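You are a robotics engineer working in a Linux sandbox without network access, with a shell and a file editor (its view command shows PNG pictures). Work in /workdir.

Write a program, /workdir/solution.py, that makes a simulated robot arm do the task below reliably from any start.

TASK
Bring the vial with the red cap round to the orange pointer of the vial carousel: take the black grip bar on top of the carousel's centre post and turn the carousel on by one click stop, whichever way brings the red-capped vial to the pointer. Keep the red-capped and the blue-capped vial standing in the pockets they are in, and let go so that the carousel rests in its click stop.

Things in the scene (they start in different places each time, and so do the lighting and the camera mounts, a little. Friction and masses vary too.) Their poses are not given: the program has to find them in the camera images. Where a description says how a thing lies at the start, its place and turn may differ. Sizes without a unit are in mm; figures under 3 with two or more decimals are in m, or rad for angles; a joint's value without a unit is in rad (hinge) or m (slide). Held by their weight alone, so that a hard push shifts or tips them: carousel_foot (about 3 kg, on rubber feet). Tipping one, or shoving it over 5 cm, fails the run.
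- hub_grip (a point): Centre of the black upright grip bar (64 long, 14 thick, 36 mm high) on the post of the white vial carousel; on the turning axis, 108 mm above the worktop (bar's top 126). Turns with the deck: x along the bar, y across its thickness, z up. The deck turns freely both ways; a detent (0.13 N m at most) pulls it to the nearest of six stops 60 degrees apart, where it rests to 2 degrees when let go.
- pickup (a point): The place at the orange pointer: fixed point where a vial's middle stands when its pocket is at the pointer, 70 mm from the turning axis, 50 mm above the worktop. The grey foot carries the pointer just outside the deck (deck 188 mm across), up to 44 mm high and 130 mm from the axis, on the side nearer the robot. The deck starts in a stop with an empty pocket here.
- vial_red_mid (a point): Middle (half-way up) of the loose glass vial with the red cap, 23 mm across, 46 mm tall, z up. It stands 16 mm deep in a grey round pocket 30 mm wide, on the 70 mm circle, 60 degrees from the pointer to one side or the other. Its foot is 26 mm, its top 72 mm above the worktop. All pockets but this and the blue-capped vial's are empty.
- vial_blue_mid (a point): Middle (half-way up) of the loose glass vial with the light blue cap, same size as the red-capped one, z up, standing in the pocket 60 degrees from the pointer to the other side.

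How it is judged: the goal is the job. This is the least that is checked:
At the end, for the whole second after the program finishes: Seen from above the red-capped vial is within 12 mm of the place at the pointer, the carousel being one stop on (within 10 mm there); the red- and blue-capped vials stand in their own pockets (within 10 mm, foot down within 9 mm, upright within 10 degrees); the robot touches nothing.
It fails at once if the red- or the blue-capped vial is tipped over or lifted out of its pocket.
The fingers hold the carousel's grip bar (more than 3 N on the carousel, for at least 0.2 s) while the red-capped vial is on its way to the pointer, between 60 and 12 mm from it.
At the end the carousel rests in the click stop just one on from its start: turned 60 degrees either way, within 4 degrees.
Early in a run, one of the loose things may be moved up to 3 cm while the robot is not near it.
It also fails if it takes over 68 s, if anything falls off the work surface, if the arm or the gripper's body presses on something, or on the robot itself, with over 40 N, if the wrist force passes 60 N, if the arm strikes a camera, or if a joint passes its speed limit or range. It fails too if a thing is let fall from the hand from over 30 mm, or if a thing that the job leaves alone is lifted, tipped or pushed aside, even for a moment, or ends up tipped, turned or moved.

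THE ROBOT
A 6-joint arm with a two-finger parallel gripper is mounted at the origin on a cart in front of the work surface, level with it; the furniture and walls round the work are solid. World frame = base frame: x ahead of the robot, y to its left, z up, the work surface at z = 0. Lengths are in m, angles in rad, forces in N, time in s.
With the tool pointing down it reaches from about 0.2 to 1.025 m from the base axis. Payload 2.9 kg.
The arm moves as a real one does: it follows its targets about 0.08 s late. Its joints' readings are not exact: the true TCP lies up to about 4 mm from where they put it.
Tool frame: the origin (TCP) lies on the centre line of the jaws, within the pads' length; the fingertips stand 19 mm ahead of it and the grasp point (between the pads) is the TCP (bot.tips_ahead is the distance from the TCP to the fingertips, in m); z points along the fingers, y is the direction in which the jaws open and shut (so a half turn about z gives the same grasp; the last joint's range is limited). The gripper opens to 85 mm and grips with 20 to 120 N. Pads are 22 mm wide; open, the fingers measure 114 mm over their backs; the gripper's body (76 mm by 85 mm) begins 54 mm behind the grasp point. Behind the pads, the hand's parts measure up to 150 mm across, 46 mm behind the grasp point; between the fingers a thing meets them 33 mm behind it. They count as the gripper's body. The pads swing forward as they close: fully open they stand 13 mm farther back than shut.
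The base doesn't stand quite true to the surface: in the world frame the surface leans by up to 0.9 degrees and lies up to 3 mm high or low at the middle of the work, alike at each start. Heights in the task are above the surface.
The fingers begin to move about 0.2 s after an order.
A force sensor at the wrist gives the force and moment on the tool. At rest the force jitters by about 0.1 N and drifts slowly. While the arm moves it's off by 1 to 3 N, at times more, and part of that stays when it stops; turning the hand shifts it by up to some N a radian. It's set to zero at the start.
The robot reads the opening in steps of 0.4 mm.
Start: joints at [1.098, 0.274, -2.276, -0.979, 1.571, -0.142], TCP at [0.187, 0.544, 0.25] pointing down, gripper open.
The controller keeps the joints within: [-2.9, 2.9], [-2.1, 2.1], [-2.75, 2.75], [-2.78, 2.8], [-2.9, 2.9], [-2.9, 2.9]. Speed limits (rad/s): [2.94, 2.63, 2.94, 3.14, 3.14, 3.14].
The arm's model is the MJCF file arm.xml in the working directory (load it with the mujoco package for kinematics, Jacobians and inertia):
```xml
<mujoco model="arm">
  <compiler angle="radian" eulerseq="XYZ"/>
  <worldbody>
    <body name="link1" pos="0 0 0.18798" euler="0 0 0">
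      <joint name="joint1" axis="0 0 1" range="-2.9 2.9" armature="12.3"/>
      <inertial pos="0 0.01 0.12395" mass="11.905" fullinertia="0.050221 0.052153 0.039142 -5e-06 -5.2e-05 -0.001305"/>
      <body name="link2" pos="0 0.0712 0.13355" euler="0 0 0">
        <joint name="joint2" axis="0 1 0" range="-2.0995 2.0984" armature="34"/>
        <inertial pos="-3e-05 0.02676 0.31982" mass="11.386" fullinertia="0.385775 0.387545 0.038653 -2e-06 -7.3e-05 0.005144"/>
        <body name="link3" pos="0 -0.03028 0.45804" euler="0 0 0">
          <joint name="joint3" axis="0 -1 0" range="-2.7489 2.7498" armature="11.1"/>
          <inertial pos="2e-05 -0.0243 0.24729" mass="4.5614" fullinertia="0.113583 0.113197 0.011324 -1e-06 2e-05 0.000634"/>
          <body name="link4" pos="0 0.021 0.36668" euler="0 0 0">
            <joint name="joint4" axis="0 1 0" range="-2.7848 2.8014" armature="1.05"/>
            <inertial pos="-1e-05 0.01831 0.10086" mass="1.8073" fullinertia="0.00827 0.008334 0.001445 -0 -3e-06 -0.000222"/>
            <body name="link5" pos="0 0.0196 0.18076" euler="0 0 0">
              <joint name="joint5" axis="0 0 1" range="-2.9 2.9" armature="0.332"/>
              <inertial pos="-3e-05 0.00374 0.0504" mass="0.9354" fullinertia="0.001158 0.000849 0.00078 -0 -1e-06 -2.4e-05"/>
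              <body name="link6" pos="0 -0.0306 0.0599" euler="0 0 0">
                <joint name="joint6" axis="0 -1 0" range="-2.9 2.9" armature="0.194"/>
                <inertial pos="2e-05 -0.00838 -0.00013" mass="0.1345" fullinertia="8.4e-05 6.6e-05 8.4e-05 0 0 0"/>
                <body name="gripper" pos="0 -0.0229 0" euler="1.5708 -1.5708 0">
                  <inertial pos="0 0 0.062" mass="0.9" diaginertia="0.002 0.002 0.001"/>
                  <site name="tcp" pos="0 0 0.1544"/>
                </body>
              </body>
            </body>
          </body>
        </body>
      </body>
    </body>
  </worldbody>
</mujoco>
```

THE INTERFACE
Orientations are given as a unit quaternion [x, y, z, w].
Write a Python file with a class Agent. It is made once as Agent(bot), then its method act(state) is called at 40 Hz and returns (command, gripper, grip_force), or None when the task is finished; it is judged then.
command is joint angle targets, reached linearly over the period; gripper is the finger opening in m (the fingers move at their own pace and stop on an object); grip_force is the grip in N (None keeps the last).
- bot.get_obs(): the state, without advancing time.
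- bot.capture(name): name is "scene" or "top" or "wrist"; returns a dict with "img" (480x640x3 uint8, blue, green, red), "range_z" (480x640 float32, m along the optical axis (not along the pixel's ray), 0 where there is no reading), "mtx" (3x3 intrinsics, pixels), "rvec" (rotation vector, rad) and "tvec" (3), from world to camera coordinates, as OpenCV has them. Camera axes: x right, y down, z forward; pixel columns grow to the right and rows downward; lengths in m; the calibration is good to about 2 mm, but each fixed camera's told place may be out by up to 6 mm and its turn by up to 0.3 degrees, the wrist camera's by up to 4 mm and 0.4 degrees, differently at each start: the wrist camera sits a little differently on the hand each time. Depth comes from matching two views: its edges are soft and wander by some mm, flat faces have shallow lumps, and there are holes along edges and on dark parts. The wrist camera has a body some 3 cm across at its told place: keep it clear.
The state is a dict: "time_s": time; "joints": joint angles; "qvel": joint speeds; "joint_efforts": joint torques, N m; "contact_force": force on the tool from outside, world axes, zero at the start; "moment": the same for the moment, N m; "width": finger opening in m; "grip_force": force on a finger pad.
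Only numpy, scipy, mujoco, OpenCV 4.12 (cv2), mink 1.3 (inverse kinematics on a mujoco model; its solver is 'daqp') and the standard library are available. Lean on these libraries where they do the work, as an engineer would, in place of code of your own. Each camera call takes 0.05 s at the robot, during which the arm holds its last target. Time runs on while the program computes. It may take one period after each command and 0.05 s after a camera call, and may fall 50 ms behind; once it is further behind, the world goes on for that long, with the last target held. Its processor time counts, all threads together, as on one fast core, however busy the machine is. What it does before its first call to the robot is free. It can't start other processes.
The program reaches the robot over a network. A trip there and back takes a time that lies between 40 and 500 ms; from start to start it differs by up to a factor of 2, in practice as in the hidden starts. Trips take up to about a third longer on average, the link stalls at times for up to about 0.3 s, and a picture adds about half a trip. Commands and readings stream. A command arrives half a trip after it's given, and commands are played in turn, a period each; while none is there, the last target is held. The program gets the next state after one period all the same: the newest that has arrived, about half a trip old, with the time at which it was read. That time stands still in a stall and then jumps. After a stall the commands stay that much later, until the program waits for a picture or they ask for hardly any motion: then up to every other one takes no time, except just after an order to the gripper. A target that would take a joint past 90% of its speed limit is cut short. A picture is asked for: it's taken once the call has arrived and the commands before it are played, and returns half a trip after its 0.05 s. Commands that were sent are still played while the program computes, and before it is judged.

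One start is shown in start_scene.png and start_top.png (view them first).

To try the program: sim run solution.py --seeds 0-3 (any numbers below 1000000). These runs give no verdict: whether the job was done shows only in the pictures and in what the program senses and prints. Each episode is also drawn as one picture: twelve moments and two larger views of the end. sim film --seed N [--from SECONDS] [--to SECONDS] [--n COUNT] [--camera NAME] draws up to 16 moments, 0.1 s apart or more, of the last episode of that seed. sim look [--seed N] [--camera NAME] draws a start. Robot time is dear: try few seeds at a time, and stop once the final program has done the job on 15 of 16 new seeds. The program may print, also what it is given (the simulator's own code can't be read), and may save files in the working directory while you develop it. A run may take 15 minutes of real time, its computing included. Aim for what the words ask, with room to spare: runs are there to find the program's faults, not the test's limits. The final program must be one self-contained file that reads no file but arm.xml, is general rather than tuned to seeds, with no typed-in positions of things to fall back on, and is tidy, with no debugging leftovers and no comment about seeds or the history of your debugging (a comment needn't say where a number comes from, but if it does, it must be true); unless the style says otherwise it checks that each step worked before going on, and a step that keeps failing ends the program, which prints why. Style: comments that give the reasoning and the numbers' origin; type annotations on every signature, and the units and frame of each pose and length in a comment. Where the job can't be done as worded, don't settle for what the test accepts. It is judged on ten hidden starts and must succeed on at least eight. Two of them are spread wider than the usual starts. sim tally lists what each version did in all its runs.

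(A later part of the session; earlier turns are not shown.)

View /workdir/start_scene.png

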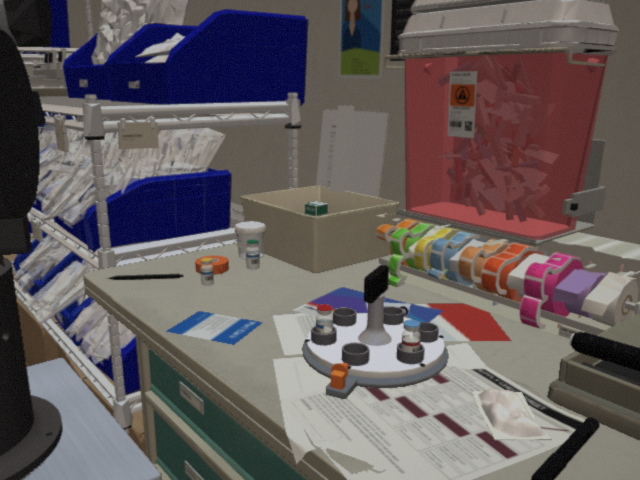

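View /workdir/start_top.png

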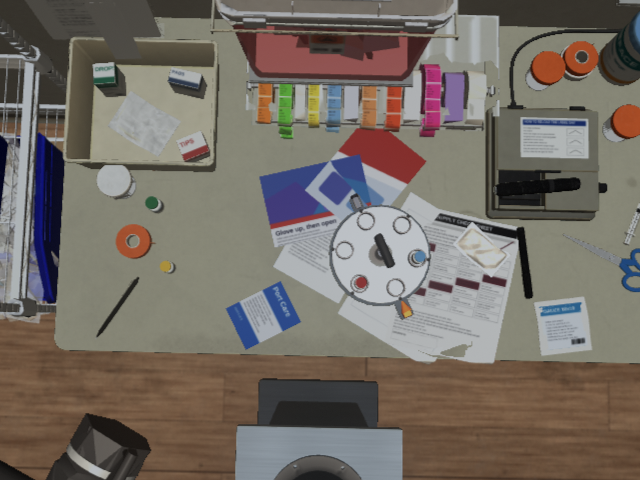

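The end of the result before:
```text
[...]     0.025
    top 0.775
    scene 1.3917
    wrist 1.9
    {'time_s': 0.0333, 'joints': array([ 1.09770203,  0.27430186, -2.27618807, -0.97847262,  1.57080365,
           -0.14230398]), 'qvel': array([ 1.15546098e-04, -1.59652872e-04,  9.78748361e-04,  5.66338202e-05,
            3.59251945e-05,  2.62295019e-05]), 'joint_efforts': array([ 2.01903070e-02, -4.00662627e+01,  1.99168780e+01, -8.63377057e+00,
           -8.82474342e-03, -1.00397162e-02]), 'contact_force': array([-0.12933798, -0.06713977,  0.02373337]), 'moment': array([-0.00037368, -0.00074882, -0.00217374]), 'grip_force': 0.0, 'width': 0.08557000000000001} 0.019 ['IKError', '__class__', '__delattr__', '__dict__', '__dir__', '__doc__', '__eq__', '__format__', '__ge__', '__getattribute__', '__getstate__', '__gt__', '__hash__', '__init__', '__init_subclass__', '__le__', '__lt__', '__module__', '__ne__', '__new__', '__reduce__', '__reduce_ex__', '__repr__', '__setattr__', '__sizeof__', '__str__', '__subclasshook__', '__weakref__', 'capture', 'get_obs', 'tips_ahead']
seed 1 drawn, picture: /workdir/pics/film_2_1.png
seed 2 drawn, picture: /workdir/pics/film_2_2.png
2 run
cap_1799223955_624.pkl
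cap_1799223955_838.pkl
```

```bash
cd /workdir; cat > an.py <<'E'
import pickle,glob,numpy as np,cv2,mujoco
np.set_printoptions(precision=4,suppress=True)
m=mujoco.MjModel.from_xml_path('arm.xml');dd=mujoco.MjData(m)
def cloud(c):
    R=cv2.Rodrigues(np.array(c['rvec'],float))[0];t=np.array(c['tvec']).ravel();K=c['mtx']
    v,u=np.mgrid[:480,:640];z=c['range_z']
    P=np.stack([(u-K[0,2])/K[0,0]*z,(v-K[1,2])/K[1,1]*z,z],-1)
    return (P-t)@R,R,-R.T@t
if __name__=='__main__':
  rows=[]
  for f in sorted(glob.glob('data/cap*')):
    d=pickle.load(open(f,'rb'))
    dd.qpos[:]=d['st']['joints'];mujoco.mj_forward(m,dd)
    T=dd.site_xmat[0].reshape(3,3);p=dd.site_xpos[0];print(T,p)
    r=[]
    for c in('top','scene','wrist'):
        P,R,o=cloud(d[c]);print(c,o,d[c]['mtx'].ravel(),R)
        if c=='wrist':print('in tool',T.T@(o-p),T.T@R.T)
        h=cv2.applyColorMap(np.clip((P[...,2]+.01)/.15*255,0,255).astype('u1'),cv2.COLORMAP_TURBO);h[d[c]['range_z']==0]=255
        r.append(h)
    rows.append(np.hstack(r))
  cv2.imwrite('m.png',np.vstack(rows))
E
python an.py
```

View /workdir/m.png

```text
[[ 0.3248  0.9458 -0.0006]
 [ 0.9458 -0.3248 -0.0011]
 [-0.0012 -0.0002 -1.    ]] [0.1866 0.5435 0.2498]
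top [0.3832 0.0003 1.419 ] [742.0302   0.     320.8755   0.     742.0302 240.7065   0.       0.
   1.    ] [[-0.0193 -0.9998 -0.0057]
 [-0.9977  0.0196 -0.0643]
 [ 0.0644  0.0044 -0.9979]]
scene [-0.0102 -0.6249  0.3422] [581.7693   0.     317.2108   0.     581.7693 244.704    0.       0.
   1.    ] [[ 0.7752 -0.6316 -0.0087]
 [-0.179  -0.2064 -0.962 ]
 [ 0.6058  0.7473 -0.2731]]
wrist [0.1954 0.6219 0.3739] [371.044    0.     315.4826   0.     371.044  239.7107   0.       0.
   1.    ] [[ 0.9458 -0.3249 -0.0004]
 [-0.3094 -0.9012  0.3035]
 [-0.099  -0.2869 -0.9528]]
in tool [ 0.0769 -0.0172 -0.1242] [[-0.0001 -0.9532 -0.3024]
 [ 1.      0.     -0.0003]
 [ 0.0003 -0.3024  0.9532]]
[[ 0.3248  0.9458 -0.0006]
 [ 0.9458 -0.3248 -0.0011]
 [-0.0012 -0.0002 -1.    ]] [0.1866 0.5435 0.2498]
top [ 0.3694 -0.0076  1.4478] [742.0302   0.     320.8755   0.     742.0302 240.7065   0.       0.
   1.    ] [[-0.0293 -0.9994 -0.0164]
 [-0.9959  0.0306 -0.0856]
 [ 0.0861  0.0138 -0.9962]]
scene [-0.0311 -0.6436  0.3479] [581.7693   0.     317.2108   0.     581.7693 244.704    0.       0.
   1.    ] [[ 0.7782 -0.628  -0.0015]
 [-0.1777 -0.218  -0.9596]
 [ 0.6023  0.7471 -0.2813]]
wrist [0.1954 0.6219 0.3739] [371.044    0.     315.4826   0.     371.044  239.7107   0.       0.
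   1.    ] [[ 0.9458 -0.3249 -0.0004]
 [-0.3094 -0.9012  0.3035]
 [-0.099  -0.2869 -0.9528]]
in tool [ 0.0769 -0.0172 -0.1242] [[-0.0001 -0.9532 -0.3024]
 [ 1.     -0.     -0.0003]
 [ 0.0003 -0.3024  0.9532]]
```

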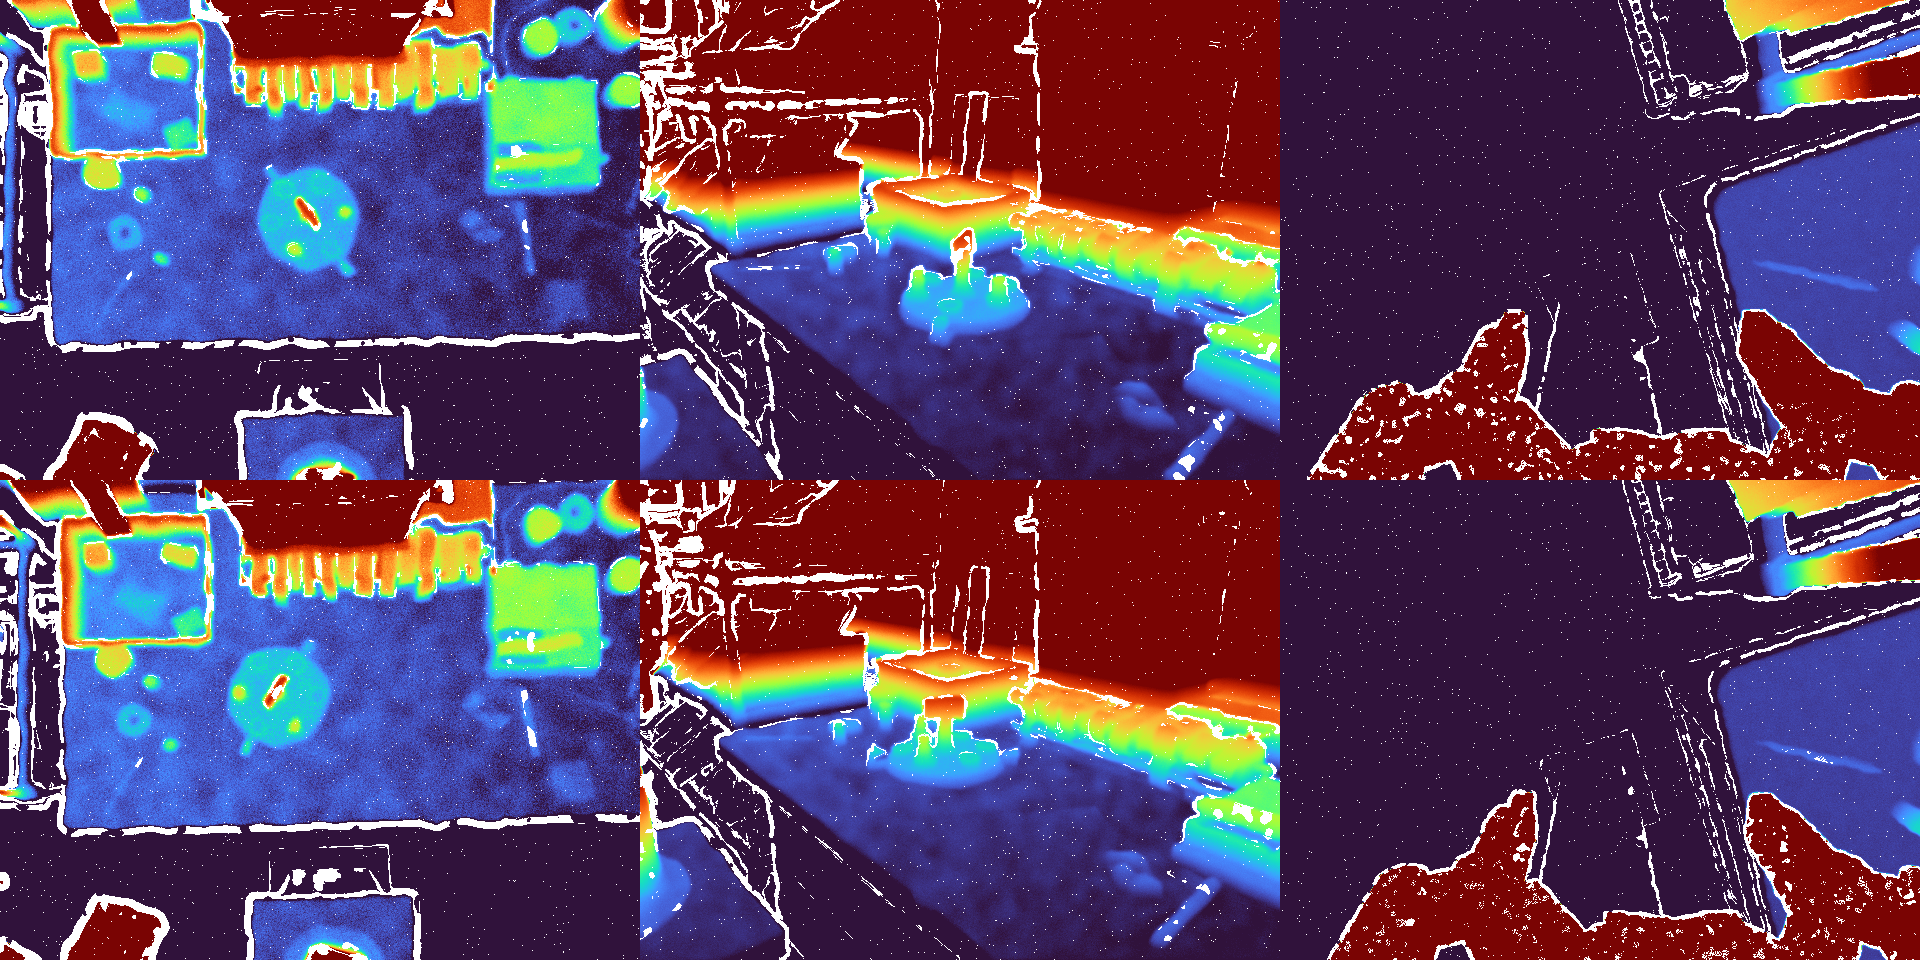

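```bash
cd /workdir; cat > an2.py <<'E'
from an import *
d=pickle.load(open(sorted(glob.glob('data/cap*'))[0],'rb'))
H=np.full((300,400),-1.)
for c in('top','scene','wrist'):
    P,_,_=cloud(d[c]);P=P[d[c]['range_z']>0]
    i=((1.0-P[:,0])/.004).astype(int);j=((.8-P[:,1])/.004).astype(int);k=(i>=0)&(i<300)&(j>=0)&(j<400)
    np.maximum.at(H,(i[k],j[k]),P[k,2])
h=cv2.applyColorMap(np.clip(H/.6*255,0,255).astype('u1'),cv2.COLORMAP_TURBO);h[H<-.05]=255
h=cv2.resize(h,None,fx=3,fy=3,interpolation=0)
for x in np.arange(0,1,.1):
    r=int((1-x)/.004*3);cv2.line(h,(0,r),(1200,r),(128,128,128));cv2.putText(h,f'{x:.1f}',(0,r),0,.5,(0,0,0))
for y in np.arange(-.7,.8,.1):
    r=int((.8-y)/.004*3);cv2.line(h,(r,0),(r,900),(128,128,128));cv2.putText(h,f'{y:.1f}',(r,890),0,.5,(0,0,0))
cv2.imwrite('m.png',h)
P,_,_=cloud(d['top']);print(P[205:232:3,262:360:6,2]*1000)
E
python an2.py
```

View /workdir/m.png

```text
[[  23.9037   28.2002   30.9922   30.2992   27.2503   34.575   103.4475
   112.2861 1419.019    26.7762   26.7757   22.8837   27.022    33.7005
    42.3361   18.3246    3.9295]
 [  25.9009   29.1842   27.5519   25.6919   29.2882   31.71     78.8302
   125.7141 1419.019    34.957    23.6576   19.8366   27.5091   54.1472
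    64.1769   36.0824    9.9169]
 [  23.7123   27.7018   26.716    31.559    24.6714   33.0475   59.0664
   117.5202  113.3305   44.1928   26.3751   23.2944   28.8581   62.5039
    75.3661   40.5948   13.7291]
 [  23.0172   27.271    33.6858   31.1284   33.3479   30.526    48.7756
   108.0395  120.3497   62.469    20.6695   18.8726   30.5651   56.9497
    71.9888   37.3307   13.699 ]
 [  32.0834   28.5965   26.5117   29.7576   27.3512   28.2189   41.3816
  1419.019   117.9891   88.9376   25.5268   20.3193   25.6      46.4226
    56.5082   35.6739   14.1285]
 [  39.9203   31.8629   31.3301   28.7961   35.0797   29.2008   39.8229
    62.1115  103.4506  104.4628   21.1297   27.9792   28.201    31.4176
    40.3053   24.194     7.6644]
 [  31.0212   29.1836   34.2503   31.4373   30.109    25.7262   33.4138
    41.8747 1419.019   113.714    31.0805   27.2244   28.005    26.7998
    21.2845   33.1558   13.175 ]
 [  27.4799   23.7837   32.6814   30.4526   27.8073   30.5306   25.9415
    29.2793   49.6098 1419.019    22.9861   20.9149   29.3206   25.1726
    20.2277   21.8297    2.2833]
 [  22.9732   35.4884   32.1402   24.0672   23.3135   29.5486   22.9322
    33.5112   25.0048 1419.019    27.0939   25.0326   24.1303   23.6285
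    27.0716   23.8396    7.8704]]
```

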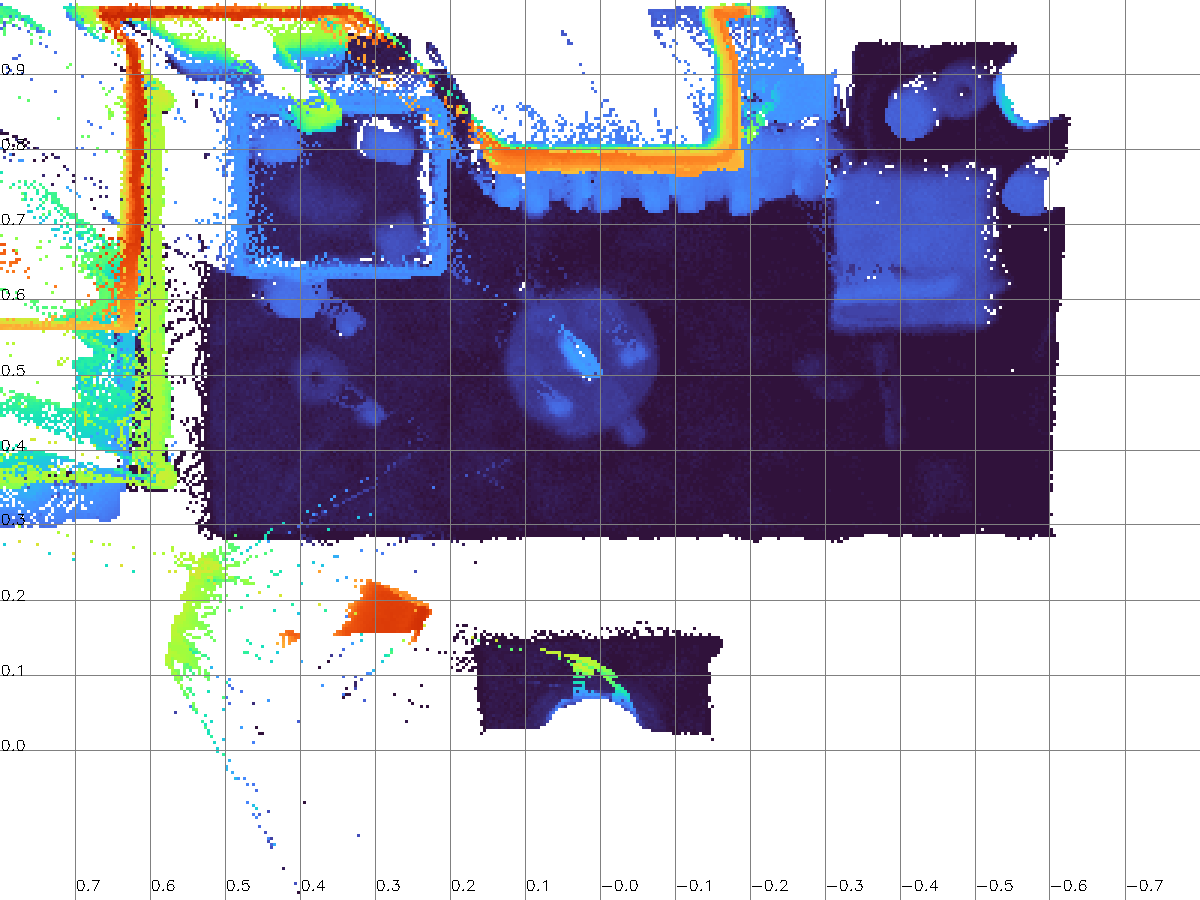

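```bash
cd /workdir; cat > cap2.py <<'E'
import pickle,time,numpy as np,cv2,mujoco,mink
from scipy.spatial.transform import Rotation as Rot
def cloud(c):
    R=cv2.Rodrigues(np.array(c['rvec'],float))[0];t=np.array(c['tvec']).ravel();K=c['mtx']
    v,u=np.mgrid[:480,:640];z=c['range_z']
    P=np.stack([(u-K[0,2])/K[0,0]*z,(v-K[1,2])/K[1,1]*z,z],-1)
    return ((P-t)@R)[z>0]
def coarse(c):
    P=cloud(c);s=.004;n=300
    i=((P[:,0])/s).astype(int);j=((P[:,1]+.6)/s).astype(int);k=(i>=0)&(i<n)&(j>=0)&(j<n)
    H=np.full((n,n),-1.);np.maximum.at(H,(i[k],j[k]),P[k,2])
    r=np.hypot(*np.mgrid[-32:33,-32:33])*s
    f=lambda m,k:cv2.filter2D(m.astype('f4'),-1,k.astype('f4')/k.sum())
    S=f((H>.018)&(H<.08),(r>.04)&(r<.09))*f(abs(H)<.018,r>.105*(1))*np.minimum(1,f((H>.09)&(H<.145),r<.034)/.1)
    i,j=np.unravel_index(S.argmax(),S.shape);print(S.max())
    return np.array([(i+.5)*s,(j+.5)*s-.6])
class Agent:
    def __init__(s,bot):
        s.bot=bot;s.m=mujoco.MjModel.from_xml_path('arm.xml');s.c=mink.Configuration(s.m)
        s.t=mink.FrameTask('tcp','site',1.,1.);s.g=s.run()
    def ik(s,p,yaw):
        R=Rot.from_euler('z',yaw).as_matrix()@np.diag([1.,-1,-1])
        s.t.set_target(mink.SE3.from_rotation_and_translation(mink.SO3.from_matrix(R),p))
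        for _ in range(3): s.c.integrate_inplace(mink.solve_ik(s.c,[s.t],1.,'daqp',damping=1e-9),1.)
        return s.c.q.copy()
    def move(s,p,yaw,T):
        n=int(T*40)
        for k in range(1,n+1):
            u=k/n;u=u**3*(10-15*u+6*u*u)
            s.q=s.ik(s.p+(p-s.p)*u,s.y+(yaw-s.y)*u);yield s.q,.085,None
        s.p,s.y=p,yaw
        for k in range(14): yield s.q,.085,None
    def run(s):
        s.c.update(s.st['joints']);T=s.c.get_transform_frame_to_world('tcp','site');s.p=T.translation();R=T.rotation().as_matrix();s.y=np.arctan2(R[1,0],R[0,0])
        top=s.bot.capture('top');c=coarse(top);print(c);D=[]
        yield from s.move(np.r_[c,.25],np.pi/2,3)
        for z,y,T in((.25,90,.1),(.18,90,1),(.18,0,1.6),(.18,-90,1.6),(.22,-90,1)):
            yield from s.move(np.r_[c,z],np.radians(y),T)
            w=s.bot.capture('wrist');yield s.q,.085,None
            for k in range(12): yield s.q,.085,None
            D.append((w,s.q,s.st));print(s.st['time_s'],s.st['joints']-s.q,s.st['contact_force'],s.st['moment'])
        pickle.dump((top,c,D),open(f'data/w_{c[0]:.3f}_{c[1]:.3f}.pkl','wb'))
    def act(s,st):
        s.st=st;return next(s.g,None)
E
python -c "
import cap2,pickle,glob
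for f in glob.glob('data/cap*'):print(cap2.coarse(pickle.load(open(f,'rb'))['top']))" && sim run cap2.py --seeds 1,4,5 || sim run cap2.py --seeds 3-5
```

```text
0.9461632
[0.546 0.09 ]
0.96479875
[0.514 0.03 ]
seed 1: ran (16.97 s, 0.07 s of it while the program computed)
  peaks (forces smoothed over 0.04 s; joint_speed as a share of its limit): {'wrist_N': 0.92, 'joint_speed': 0.58}
  printed:
    0.96134186
    [0.518 0.03 ]
    5.1583 [-5.64672955e-04  8.93900896e-04 -9.58760214e-06 -6.92042909e-05
      2.86157811e-06 -5.52178137e-05] [ 0.54454942  0.68179286 -0.11304044] [ 0.00643851 -0.00265669  0.00210457]
    7.4167 [-5.55564160e-04  4.81016572e-05  5.15720799e-05  1.13467432e-04
      2.15036461e-06 -5.33188797e-05] [0.5387521  0.57540482 0.02472805] [ 0.00797766  0.00488044 -0.00634341]
    10.2333 [-5.73852765e-04 -1.42064640e-05 -2.50626383e-07  9.28034649e-05
      2.42409899e-06 -8.03195997e-05] [-2.89848252 -0.00642335  0.08004613] [ 0.00168199  0.01961485 -0.01690793]
    13.1167 [ 3.99902770e-04  8.58058696e-06  3.82868346e-06 -9.00559609e-04
      1.63119354e-05  1.47807414e-05] [-3.43471495  3.40514892  0.08417984] [ 0.01725037  0.02154587 -0.06795957]
    15.3083 [ 4.03410073e-04 -1.25130916e-03 -3.65404838e-04  8.97776699e-05
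     -3.34021389e-06  1.39536128e-05] [-3.52765399  3.48076524 -0.15947141] [ 0.01550824  0.01928694 -0.07315619]
seed 4: ran (18.83 s, 0.08 s of it while the program computed)
  peaks (forces smoothed over 0.04 s; joint_speed as a share of its limit): {'wrist_N': 1.01, 'joint_speed': 0.58}
  printed:
    0.9208565
    [0.494 0.054]
    5.6917 [-5.77921070e-04  8.89499047e-04  3.55400801e-07 -7.63501318e-05
      7.39018266e-06 -6.18793285e-05] [ 0.5456452  -0.30868107 -0.09449994] [-0.00600811 -0.01450333  0.00282111]
    8.1167 [-5.80060914e-04  1.82024108e-03  6.35610624e-05  2.94321233e-05
      2.80609199e-06 -5.25342766e-05] [ 0.65820259 -0.29547737 -0.0370353 ] [-0.00268271 -0.02209837 -0.00331853]
    11.3167 [-5.79409019e-04 -4.02232092e-04 -7.74717801e-06 -2.93186011e-06
      9.01689395e-06 -7.05976488e-05] [0.02191918 2.1103262  0.05557475] [ 0.0612975   0.01129225 -0.02489825]
    14.4833 [ 4.45338494e-04 -3.89909096e-04 -9.37293561e-06 -1.09662418e-05
     -3.19832206e-06  4.93120694e-05] [ 2.70476046  2.58877725 -0.01425204] [ 0.0815158  -0.07894365 -0.04355096]
    16.9417 [ 4.21653029e-04 -1.55225025e-03 -2.84347521e-04 -8.23879148e-05
      2.65243859e-06  4.02515207e-05] [ 2.52819966  2.49845927 -0.08023933] [ 0.07200504 -0.07017278 -0.04067169]
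seed 5: ran (19.12 s, 0.16 s of it while the program computed)
  peaks (forces smoothed over 0.04 s; joint_speed as a share of its limit): {'wrist_N': 0.96, 'joint_speed': 0.58}
  printed:
    0.9779385
    [0.546 0.014]
    5.8 [-5.39118083e-04  9.44920745e-04  5.91266672e-04 -5.48655916e-05
      8.69315198e-06 -3.35166563e-05] [-0.22911794 -0.20323271  0.07371734] [-0.01333236  0.02152733  0.00249068]
    8.3417 [-5.36345339e-04  1.33539574e-04  2.23338663e-05  5.50131457e-05
      1.17296900e-05 -3.64958998e-05] [-0.41445358 -0.24240252 -0.0318788 ] [-0.01600223  0.03067608 -0.00106681]
    11.55 [-5.35629012e-04 -9.94387457e-05  2.95808206e-05  4.47791636e-05
      1.22691405e-05 -5.81147484e-05] [ 1.7285892  -0.57741073 -0.07874313] [-0.02759577 -0.10497233 -0.04705619]
    14.7167 [ 4.50404734e-04 -9.71614843e-05  3.25185285e-05  3.66575165e-05
      4.08675166e-06  4.35939469e-05] [ 1.51701317 -2.78365047 -0.03584624] [-0.1678251  -0.08110687 -0.1210848 ]
    17.2083 [ 4.64710637e-04 -1.13156778e-03 -2.24443396e-04  1.75713529e-05
      7.97419316e-06  3.99532663e-05] [ 1.47340822 -2.64969118 -0.20419253] [-0.16841645 -0.08500483 -0.12808511]
seed 1 drawn, picture: /workdir/pics/film_5_1.png
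seed 4 drawn, picture: /workdir/pics/film_5_4.png
seed 5 drawn, picture: /workdir/pics/film_5_5.png
3 run
```

```bash
cd /workdir; cat > an3.py <<'E'
from an import *
rows=[]
for f in sorted(glob.glob('data/w_*')):
    top,c,D=pickle.load(open(f,'rb'))
    rows.append(np.hstack([D[i][0]['img'] for i in (0,1,3)]))
r=[]
for i in (0,1,3):
    P,R,o=cloud(D[i][0])
    h=cv2.applyColorMap(np.clip((P[...,2]+.01)/.15*255,0,255).astype('u1'),cv2.COLORMAP_TURBO);h[D[i][0]['range_z']==0]=255;r.append(h)
rows.append(np.hstack(r))
cv2.imwrite('m.png',np.vstack(rows))
E
python an3.py
```

View /workdir/m.png

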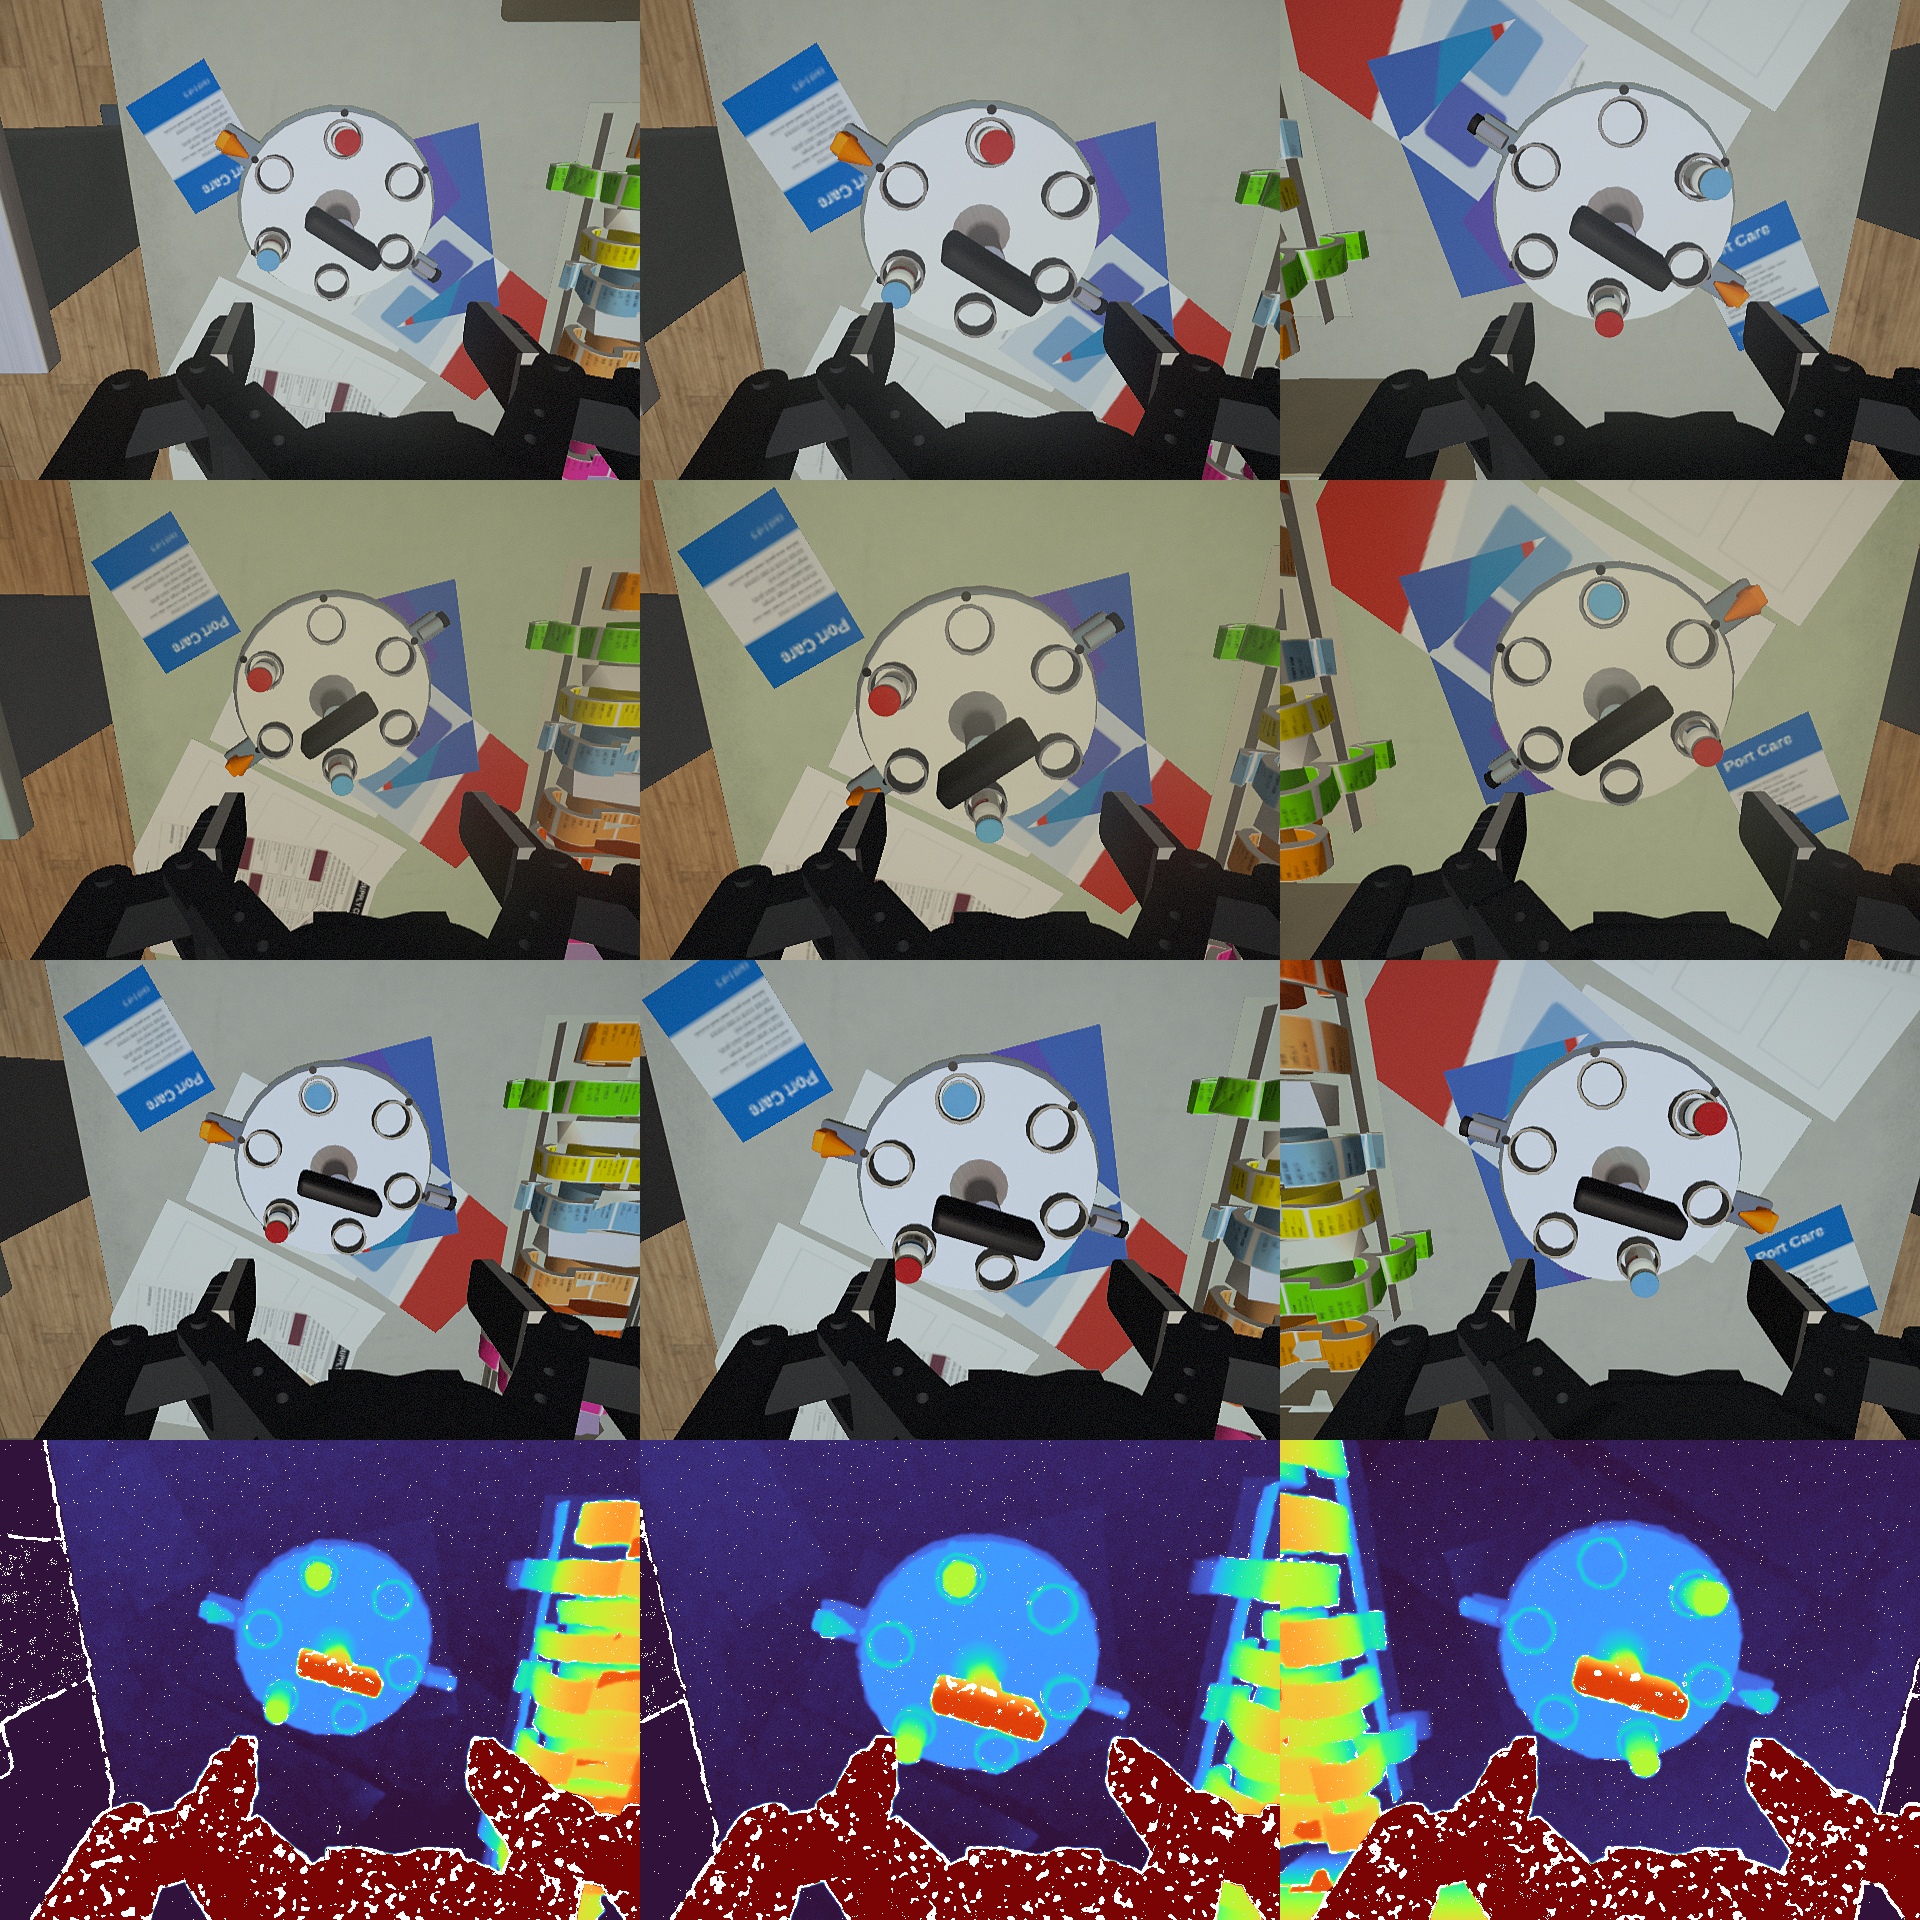

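```bash
cd /workdir; cat > solution.py <<'E'
"""Turn the vial carousel by one click stop, so that the red-capped vial stands at the pointer.

1. The top camera finds the carousel to about a centimetre.
2. The wrist camera measures it from two opposite turns of the hand. The camera's mounting error
   turns with the hand, so it cancels in the mean of the two.
3. The hand takes the grip bar from above and turns about the carousel's axis. It gives way to
   sideways force, so that the remaining error does not shove the foot.
4. The hand lets go and rises, and the wrist camera checks the result.

Units are m, rad, N and s. Points and forces are in the world (base) frame unless a comment says
otherwise. A yaw is an angle about world z, counted from world x.
"""
from collections.abc import Callable, Generator
from dataclasses import dataclass
from typing import Any

import cv2
import mink
import mujoco
import numpy as np
from scipy.optimize import least_squares
from scipy.spatial import ConvexHull
from scipy.spatial.transform import Rotation

Array = np.ndarray
Command = tuple[Array, float, float]  # joint targets (rad), finger opening (m), grip (N)
Steps = Generator[Command, None, Any]  # a piece of behaviour: one command per control period

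# The carousel, from the task's description (m; heights are above the worktop).
DECK_RADIUS = 0.094
DECK_HEIGHT = 0.026  # the vials' feet stand on the deck
BAR_SIZE = np.array([0.064, 0.014, 0.036])  # length, thickness, height
BAR_HEIGHT = 0.108  # of the bar's centre
POCKET_CIRCLE = 0.070
CAP_HEIGHT = 0.072
POINTER_REACH = 0.130
POINTER_HEIGHT = 0.044
STOP = np.pi / 3  # rad between click stops

# OpenCV hue ranges (0-180, red wraps round), wide enough for tinted light.
RED_HUE = (168, 6)
ORANGE_HUE = (7, 24)
BLUE_HUE = (88, 116)

PERIOD = 1 / 40  # s
TIME_LIMIT = 68.0  # s
ATTEMPT_TIME = 26.0  # s kept in hand for one grip, turn and check over a slow link
TRIES = 3

# TCP heights above the worktop (m).
TRAVEL_HEIGHT = 0.25  # the start height: twice that of the bar's top
VIEW_HEIGHT = 0.21  # the whole deck shows past the open fingers
TIP_HEIGHT = 0.099  # of the fingertips at the grasp: 9 mm above the post, 27 mm of pad on the bar

OPEN = 0.085  # m; keeps the fingers out of the wrist camera's view
CLEAR = 0.045  # m; 15 mm to each side of the bar on the way down and up
GRIP = 25.0  # N; across a 22 mm pad this holds 0.55 N m, four times the detent's 0.13

# Forces on the hand (N). The 3 kg foot weighs 29 N, so about 20 N sideways may slide it.
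BUMP_FORCE = 12.0
JAM_FORCE = 25.0
DEADBAND = 2.0  # the sensor is off by 1 to 3 N while the arm moves
GIVE = 4e-5  # m/s per N; low, as the force is up to 0.7 s old when the arm responds
MAX_GIVE = 0.005  # m; as large as the arm's own error can be


class StepFailed(Exception):
    """A step did not have the effect it should; the message says why."""


def wrap(angle: float, period: float = 2 * np.pi) -> float:
    """The angle (rad) brought to within half a period of zero."""
    return (angle + period / 2) % period - period / 2


def bearing(offset: Array) -> float:
    """Yaw (rad) of a vector."""
    return float(np.arctan2(offset[1], offset[0]))


def about_z(yaw: float) -> Array:
    """Rotation matrix for a yaw (rad)."""
    return Rotation.from_euler("z", yaw).as_matrix()


def ease(duration: float) -> Array:
    """Minimum-jerk progress from 0 to 1 over a duration (s), one value per control period."""
    u = np.linspace(0.0, 1.0, int(np.ceil(duration / PERIOD)) + 1)[1:]
    return u**3 * (10 - 15 * u + 6 * u**2)


class Picture:
    """A camera picture with the world point (m) of each pixel; NaN where depth is missing."""

    def __init__(self, shot: dict[str, Any]) -> None:
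        self.bgr = shot["img"]
        self.hsv = cv2.cvtColor(self.bgr, cv2.COLOR_BGR2HSV)
        self.mtx = np.asarray(shot["mtx"], float)
        self.rvec = np.asarray(shot["rvec"], float)
        self.tvec = np.asarray(shot["tvec"], float).ravel()
        depth = np.where(shot["range_z"] > 0, shot["range_z"], np.nan)
        rows, cols = np.indices(depth.shape)
        rays = np.dstack([cols, rows, np.ones_like(cols)]) @ np.linalg.inv(self.mtx).T
        self.points = (rays * depth[..., None] - self.tvec) @ cv2.Rodrigues(self.rvec)[0]

    def project(self, points: Array) -> Array:
        """Pixel positions (column, row) of world points (m)."""
        return cv2.projectPoints(points, self.rvec, self.tvec, self.mtx, None)[0][:, 0]

    def radius_from(self, centre: Array) -> Array:
        """Each pixel's level distance (m) from a world point."""
        return np.hypot(self.points[..., 0] - centre[0], self.points[..., 1] - centre[1])

    def coloured_spot(self, hues: tuple[int, int], region: Array) -> Array | None:
        """Middle (world, m) of the largest patch of these hues within a pixel mask, if any."""
        past_start = (self.hsv[..., 0].astype(int) - hues[0]) % 180
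        match = past_start <= (hues[1] - hues[0]) % 180
        # The white deck stays below this saturation under tinted light; black has no true hue.
        patch = largest_blob(match & region & (self.hsv[..., 1] > 60) & (self.hsv[..., 2] > 50))
        if patch.sum() < 60:  # a whole cap covers some 500 pixels
            return None
        return self.points[patch].mean(axis=0)


@dataclass
class Sighting:
    """The carousel as the wrist camera shows it (world frame, m and rad)."""

    hub: Array  # centre of the grip bar, on the turning axis
    axis: Array  # unit vector up the turning axis
    bar_yaw: float  # of the bar's length; a half turn gives the same bar
    red: Array | None  # from the hub to each cap and to the pointer; None if out of sight
    blue: Array | None
    pointer: Array | None


def largest_blob(mask: Array) -> Array:
    """The largest connected part of a pixel mask."""
    count, labels, stats, _ = cv2.connectedComponentsWithStats(mask.astype(np.uint8))
    if count < 2:
        return mask
    return labels == 1 + np.argmax(stats[1:, cv2.CC_STAT_AREA])


def find_carousel(picture: Picture) -> Array:
    """Rough place (world x, y; m) of the one low disc that stands free and has a tall middle.

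    Only shape is used: the papers and the clutter have the same colours as the carousel.
    """
    cell, reach = 0.004, 1.1  # m; the map covers all that the arm reaches ahead of the robot
    corner = np.array([0.0, -reach])
    heights = np.full((round(reach / cell), round(2 * reach / cell)), -1.0)
    points = picture.points[np.isfinite(picture.points[..., 2])]
    cells = np.floor((points[:, :2] - corner) / cell).astype(int)
    inside = np.all((cells >= 0) & (cells < heights.shape), axis=1)
    np.maximum.at(heights, tuple(cells[inside].T), points[inside, 2])

    radius = cell * np.hypot(*np.mgrid[-32:33, -32:33])

    def share(mask: Array, inner: float, outer: float) -> Array:
        """For each cell, the share of the ring (radii in m) round it that the mask covers."""
        ring = ((radius >= inner) & (radius < outer)).astype(np.float32)
        return cv2.filter2D(mask.astype(np.float32), -1, ring / ring.sum())

    # The bar covers a quarter of its circle, but being black it may give depth on only part of it.
    bar = np.minimum(1.0, share(np.abs(heights - BAR_HEIGHT) < 0.03, 0.0, BAR_SIZE[0] / 2) / 0.08)
    # The camera's error and the worktop's lean shift all heights by up to about 15 mm, so the
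    # level that parts deck from worktop is searched for as well.
    score = bar * np.max(
        [
            share((heights > level) & (heights < CAP_HEIGHT + 0.015), 0.04, DECK_RADIUS - 0.004)
            * share(heights <= level, DECK_RADIUS + 0.01, POINTER_REACH)
            for level in DECK_HEIGHT * np.array([0.2, 0.6, 1.0])
        ],
        axis=0,
    )
    if score.max() < 0.5:  # a perfect match is 1
        raise StepFailed(f"the top camera shows no carousel (best match {score.max():.2f})")
    best = largest_blob(score > 0.95 * score.max())
    return corner + cell * (np.argwhere(best).mean(axis=0) + 0.5)


def fit_deck(picture: Picture, centre: Array) -> tuple[float, Array]:
    """Height (world z, m) of the deck at a centre (world, m), and the deck's upward normal."""
    radius = picture.radius_from(centre)
    near_deck = np.abs(picture.points[..., 2] - DECK_HEIGHT) < 0.02
    points = picture.points[near_deck & (radius > 0.03) & (radius < DECK_RADIUS - 0.008)][::5]
    if len(points) < 500:
        raise StepFailed("the wrist camera shows no deck under the grip bar")
    terms = np.column_stack([np.ones(len(points)), points[:, :2] - centre[:2]])
    # Pocket walls are outliers to the plane; the deck's own lumps are about 1 mm.
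    plane = least_squares(
        lambda p: terms @ p - points[:, 2],
        [np.median(points[:, 2]), 0.0, 0.0],
        loss="cauchy",
        f_scale=0.001,
    ).x
    normal = np.array([-plane[1], -plane[2], 1.0])
    return plane[0], normal / np.linalg.norm(normal)


def fit_bar(picture: Picture, blob: Array, hub: Array) -> tuple[Array, float]:
    """Centre (world, m) and yaw of the bar, from its pixels in depth and a first guess of its centre.

    Depth edges wander by some mm, so a box is fitted to the sharp outline in the colour picture.
    """
    around = cv2.dilate(blob.astype(np.uint8), np.ones((13, 13), np.uint8))
    grey = cv2.cvtColor(picture.bgr, cv2.COLOR_BGR2GRAY)
    _, dark = cv2.threshold(grey, cv2.threshold(grey[around > 0], 0, 1, cv2.THRESH_OTSU)[0], 1,
                            cv2.THRESH_BINARY_INV)
    # Opening strips off the thin pocket rims that touch the bar in the picture.
    disc = cv2.getStructuringElement(cv2.MORPH_ELLIPSE, (7, 7))
    shape = largest_blob(cv2.morphologyEx(dark & around, cv2.MORPH_OPEN, disc) > 0)
    contours, _ = cv2.findContours(shape.astype(np.uint8), cv2.RETR_EXTERNAL, cv2.CHAIN_APPROX_NONE)
    if not contours:
        raise StepFailed("the tall thing under the hand is not black")
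    outline = contours[0][:, 0].astype(float)
    corners = (np.indices((2, 2, 2)).reshape(3, -1).T - 0.5) * BAR_SIZE  # bar frame

    def misfit(p: Array) -> Array:
        """Pixels by which the outline is off a box at x, y, yaw, shrunk by p[3] for round edges."""
        pixels = picture.project(corners @ about_z(p[2]).T + [p[0], p[1], hub[2]])
        sides = ConvexHull(pixels).equations
        return np.max(outline @ sides[:, :2].T + sides[:, 2], axis=1) + p[3]

    level = picture.points[blob][:, :2]
    length_wise = np.linalg.eigh(np.cov(level.T))[1][:, -1]
    fit = least_squares(
        misfit,
        [hub[0], hub[1], bearing(length_wise), 0.0],
        x_scale=[0.001, 0.001, 0.02, 1.0],
        loss="soft_l1",
        f_scale=0.5,
    )
    if np.median(np.abs(fit.fun)) > 2.5:  # pixels, of about 0.6 mm each
        raise StepFailed("the tall thing under the hand has not the grip bar's outline")
    return np.array([fit.x[0], fit.x[1], hub[2]]), float(fit.x[2])


def sight_carousel(picture: Picture, near: Array) -> Sighting:
    """Measure the carousel in a wrist picture; its axis is within 5 cm of near (world x, y; m)."""
    tall = np.abs(picture.points[..., 2] - BAR_HEIGHT - 0.01) < 0.028  # clears caps and fingers
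    blob = largest_blob(tall & (picture.radius_from(near) < 0.09))
    if blob.sum() < 400:  # the bar's top alone covers some 2500 pixels
        raise StepFailed("the wrist camera shows no grip bar")
    hub = picture.points[blob].mean(axis=0)
    deck_z, axis = fit_deck(picture, hub)
    hub[2] = deck_z + BAR_HEIGHT - DECK_HEIGHT
    hub, bar_yaw = fit_bar(picture, blob, hub)

    # Colours count only at the radius and height where a cap or the pointer can be.
    radius = picture.radius_from(hub)
    height = picture.points[..., 2] - (deck_z - DECK_HEIGHT)
    at_caps = (np.abs(radius - POCKET_CIRCLE) < 0.02) & (np.abs(height - CAP_HEIGHT) < 0.008)
    at_pointer = (
        (radius > DECK_RADIUS)
        & (radius < POINTER_REACH + 0.008)
        & (np.abs(height - POINTER_HEIGHT + 0.008) < 0.016)
    )
    spots = (
        picture.coloured_spot(RED_HUE, at_caps),
        picture.coloured_spot(BLUE_HUE, at_caps),
        picture.coloured_spot(ORANGE_HUE, at_pointer),
    )
    return Sighting(hub, axis, bar_yaw, *(None if s is None else s - hub for s in spots))
E
cat > t1.py <<'E'
import pickle,glob,time,numpy as np,solution as S
np.set_printoptions(precision=2,suppress=True)
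for f in sorted(glob.glob('data/w_*')):
    top,c,D=pickle.load(open(f,'rb'))
    t=time.time();print(S.find_carousel(S.Picture(top))*1e3,time.time()-t)
    for w,q,st in D:
        t=time.time();s=S.sight_carousel(S.Picture(w),c)
        g=lambda v:None if v is None else np.array([np.degrees(S.bearing(v)),1e3*np.hypot(*v[:2]),1e3*v[2]+108])
        print(s.hub*1e3,np.degrees(s.axis[:2]),'%.2f'%np.degrees(S.wrap(s.bar_yaw,np.pi)),g(s.red),g(s.blue),g(s.pointer),'%.2f'%(time.time()-t))
E
python t1.py
```

```text
[494.  54.] 2.1796133518218994
[496.94  47.42 102.4 ] [ 0.24 -0.49] -34.08 [86.15 68.9  74.08] [-152.72   69.84   73.45] [146.39 116.26  36.38] 0.26
[497.38  47.72 101.91] [ 0.27 -0.48] -33.58 [86.38 68.78 74.26] [-153.25   69.44   74.1 ] [146.43 116.1   36.31] 0.23
[498.6   46.58 101.87] [ 0.3  -0.72] -32.71 [86.81 69.28 74.48] [-153.72   70.32   73.59] [146.39 115.45  37.24] 0.17
[497.2   45.09 101.89] [ 0.06 -0.75] -33.95 [86.16 69.95 74.5 ] [-153.85   69.24   73.61] [146.1  115.47  36.68] 0.14
[497.26  45.26 102.14] [ 0.12 -0.69] -33.99 [86.33 70.18 74.5 ] [-153.98   69.46   73.36] [146.11 115.94  37.17] 0.16
[518.  30.] 1.3893892765045166
[517.44  19.18 105.62] [ 0.35 -0.48] 36.34 [156.89  68.54  74.47] [-84.68  70.08  73.03] [-144.32  115.9    34.57] 0.42
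[517.95  19.57 105.25] [ 0.27 -0.47] 36.72 [156.83  69.13  74.22] [-84.73  70.09  73.19] [-147.24  117.     34.11] 0.34
[518.34  22.3  105.1 ] [ 0.25 -0.73] 35.76 [155.6   69.02  74.67] [-84.02  68.62  73.11] [-144.43  113.24   35.6 ] 0.15
[522.5   20.97 105.09] [ 0.03 -0.74] 36.49 [155.3   68.72  74.34] [-83.66  68.54  73.11] [-144.28  113.9    34.95] 0.13
[522.62  21.22 105.31] [ 0.05 -0.73] 36.63 [155.17  69.08  74.23] [-83.73  68.78  73.11] [-144.14  114.24   35.16] 0.16
[546.76  13.43] 2.7114486694335938
[545.88  11.1  101.27] [ 0.12 -0.68] -17.78 [-137.58   70.44   73.41] [102.5   70.98  74.61] [162.17 116.41  35.87] 0.14
[545.82  11.24 101.28] [ 0.17 -0.63] -17.84 [-137.31   69.71   73.88] [102.59  70.94  74.86] [162.02 115.86  36.14] 0.13
[547.49   7.67 101.22] [ 0.17 -0.58] -16.91 [-137.53   70.67   73.56] [102.93  70.6   74.89] [162.33 114.19  36.72] 0.14
[544.78   5.29 101.18] [ 0.23 -0.63] -17.90 [-139.1    70.56   73.92] [103.51  72.19  74.83] [162.41 116.7   37.01] 0.13
[544.76   5.36 101.23] [ 0.19 -0.62] -17.92 [-138.63   70.84   73.44] [103.31  72.61  74.75] [162.47 116.66  37.54] 0.17
```

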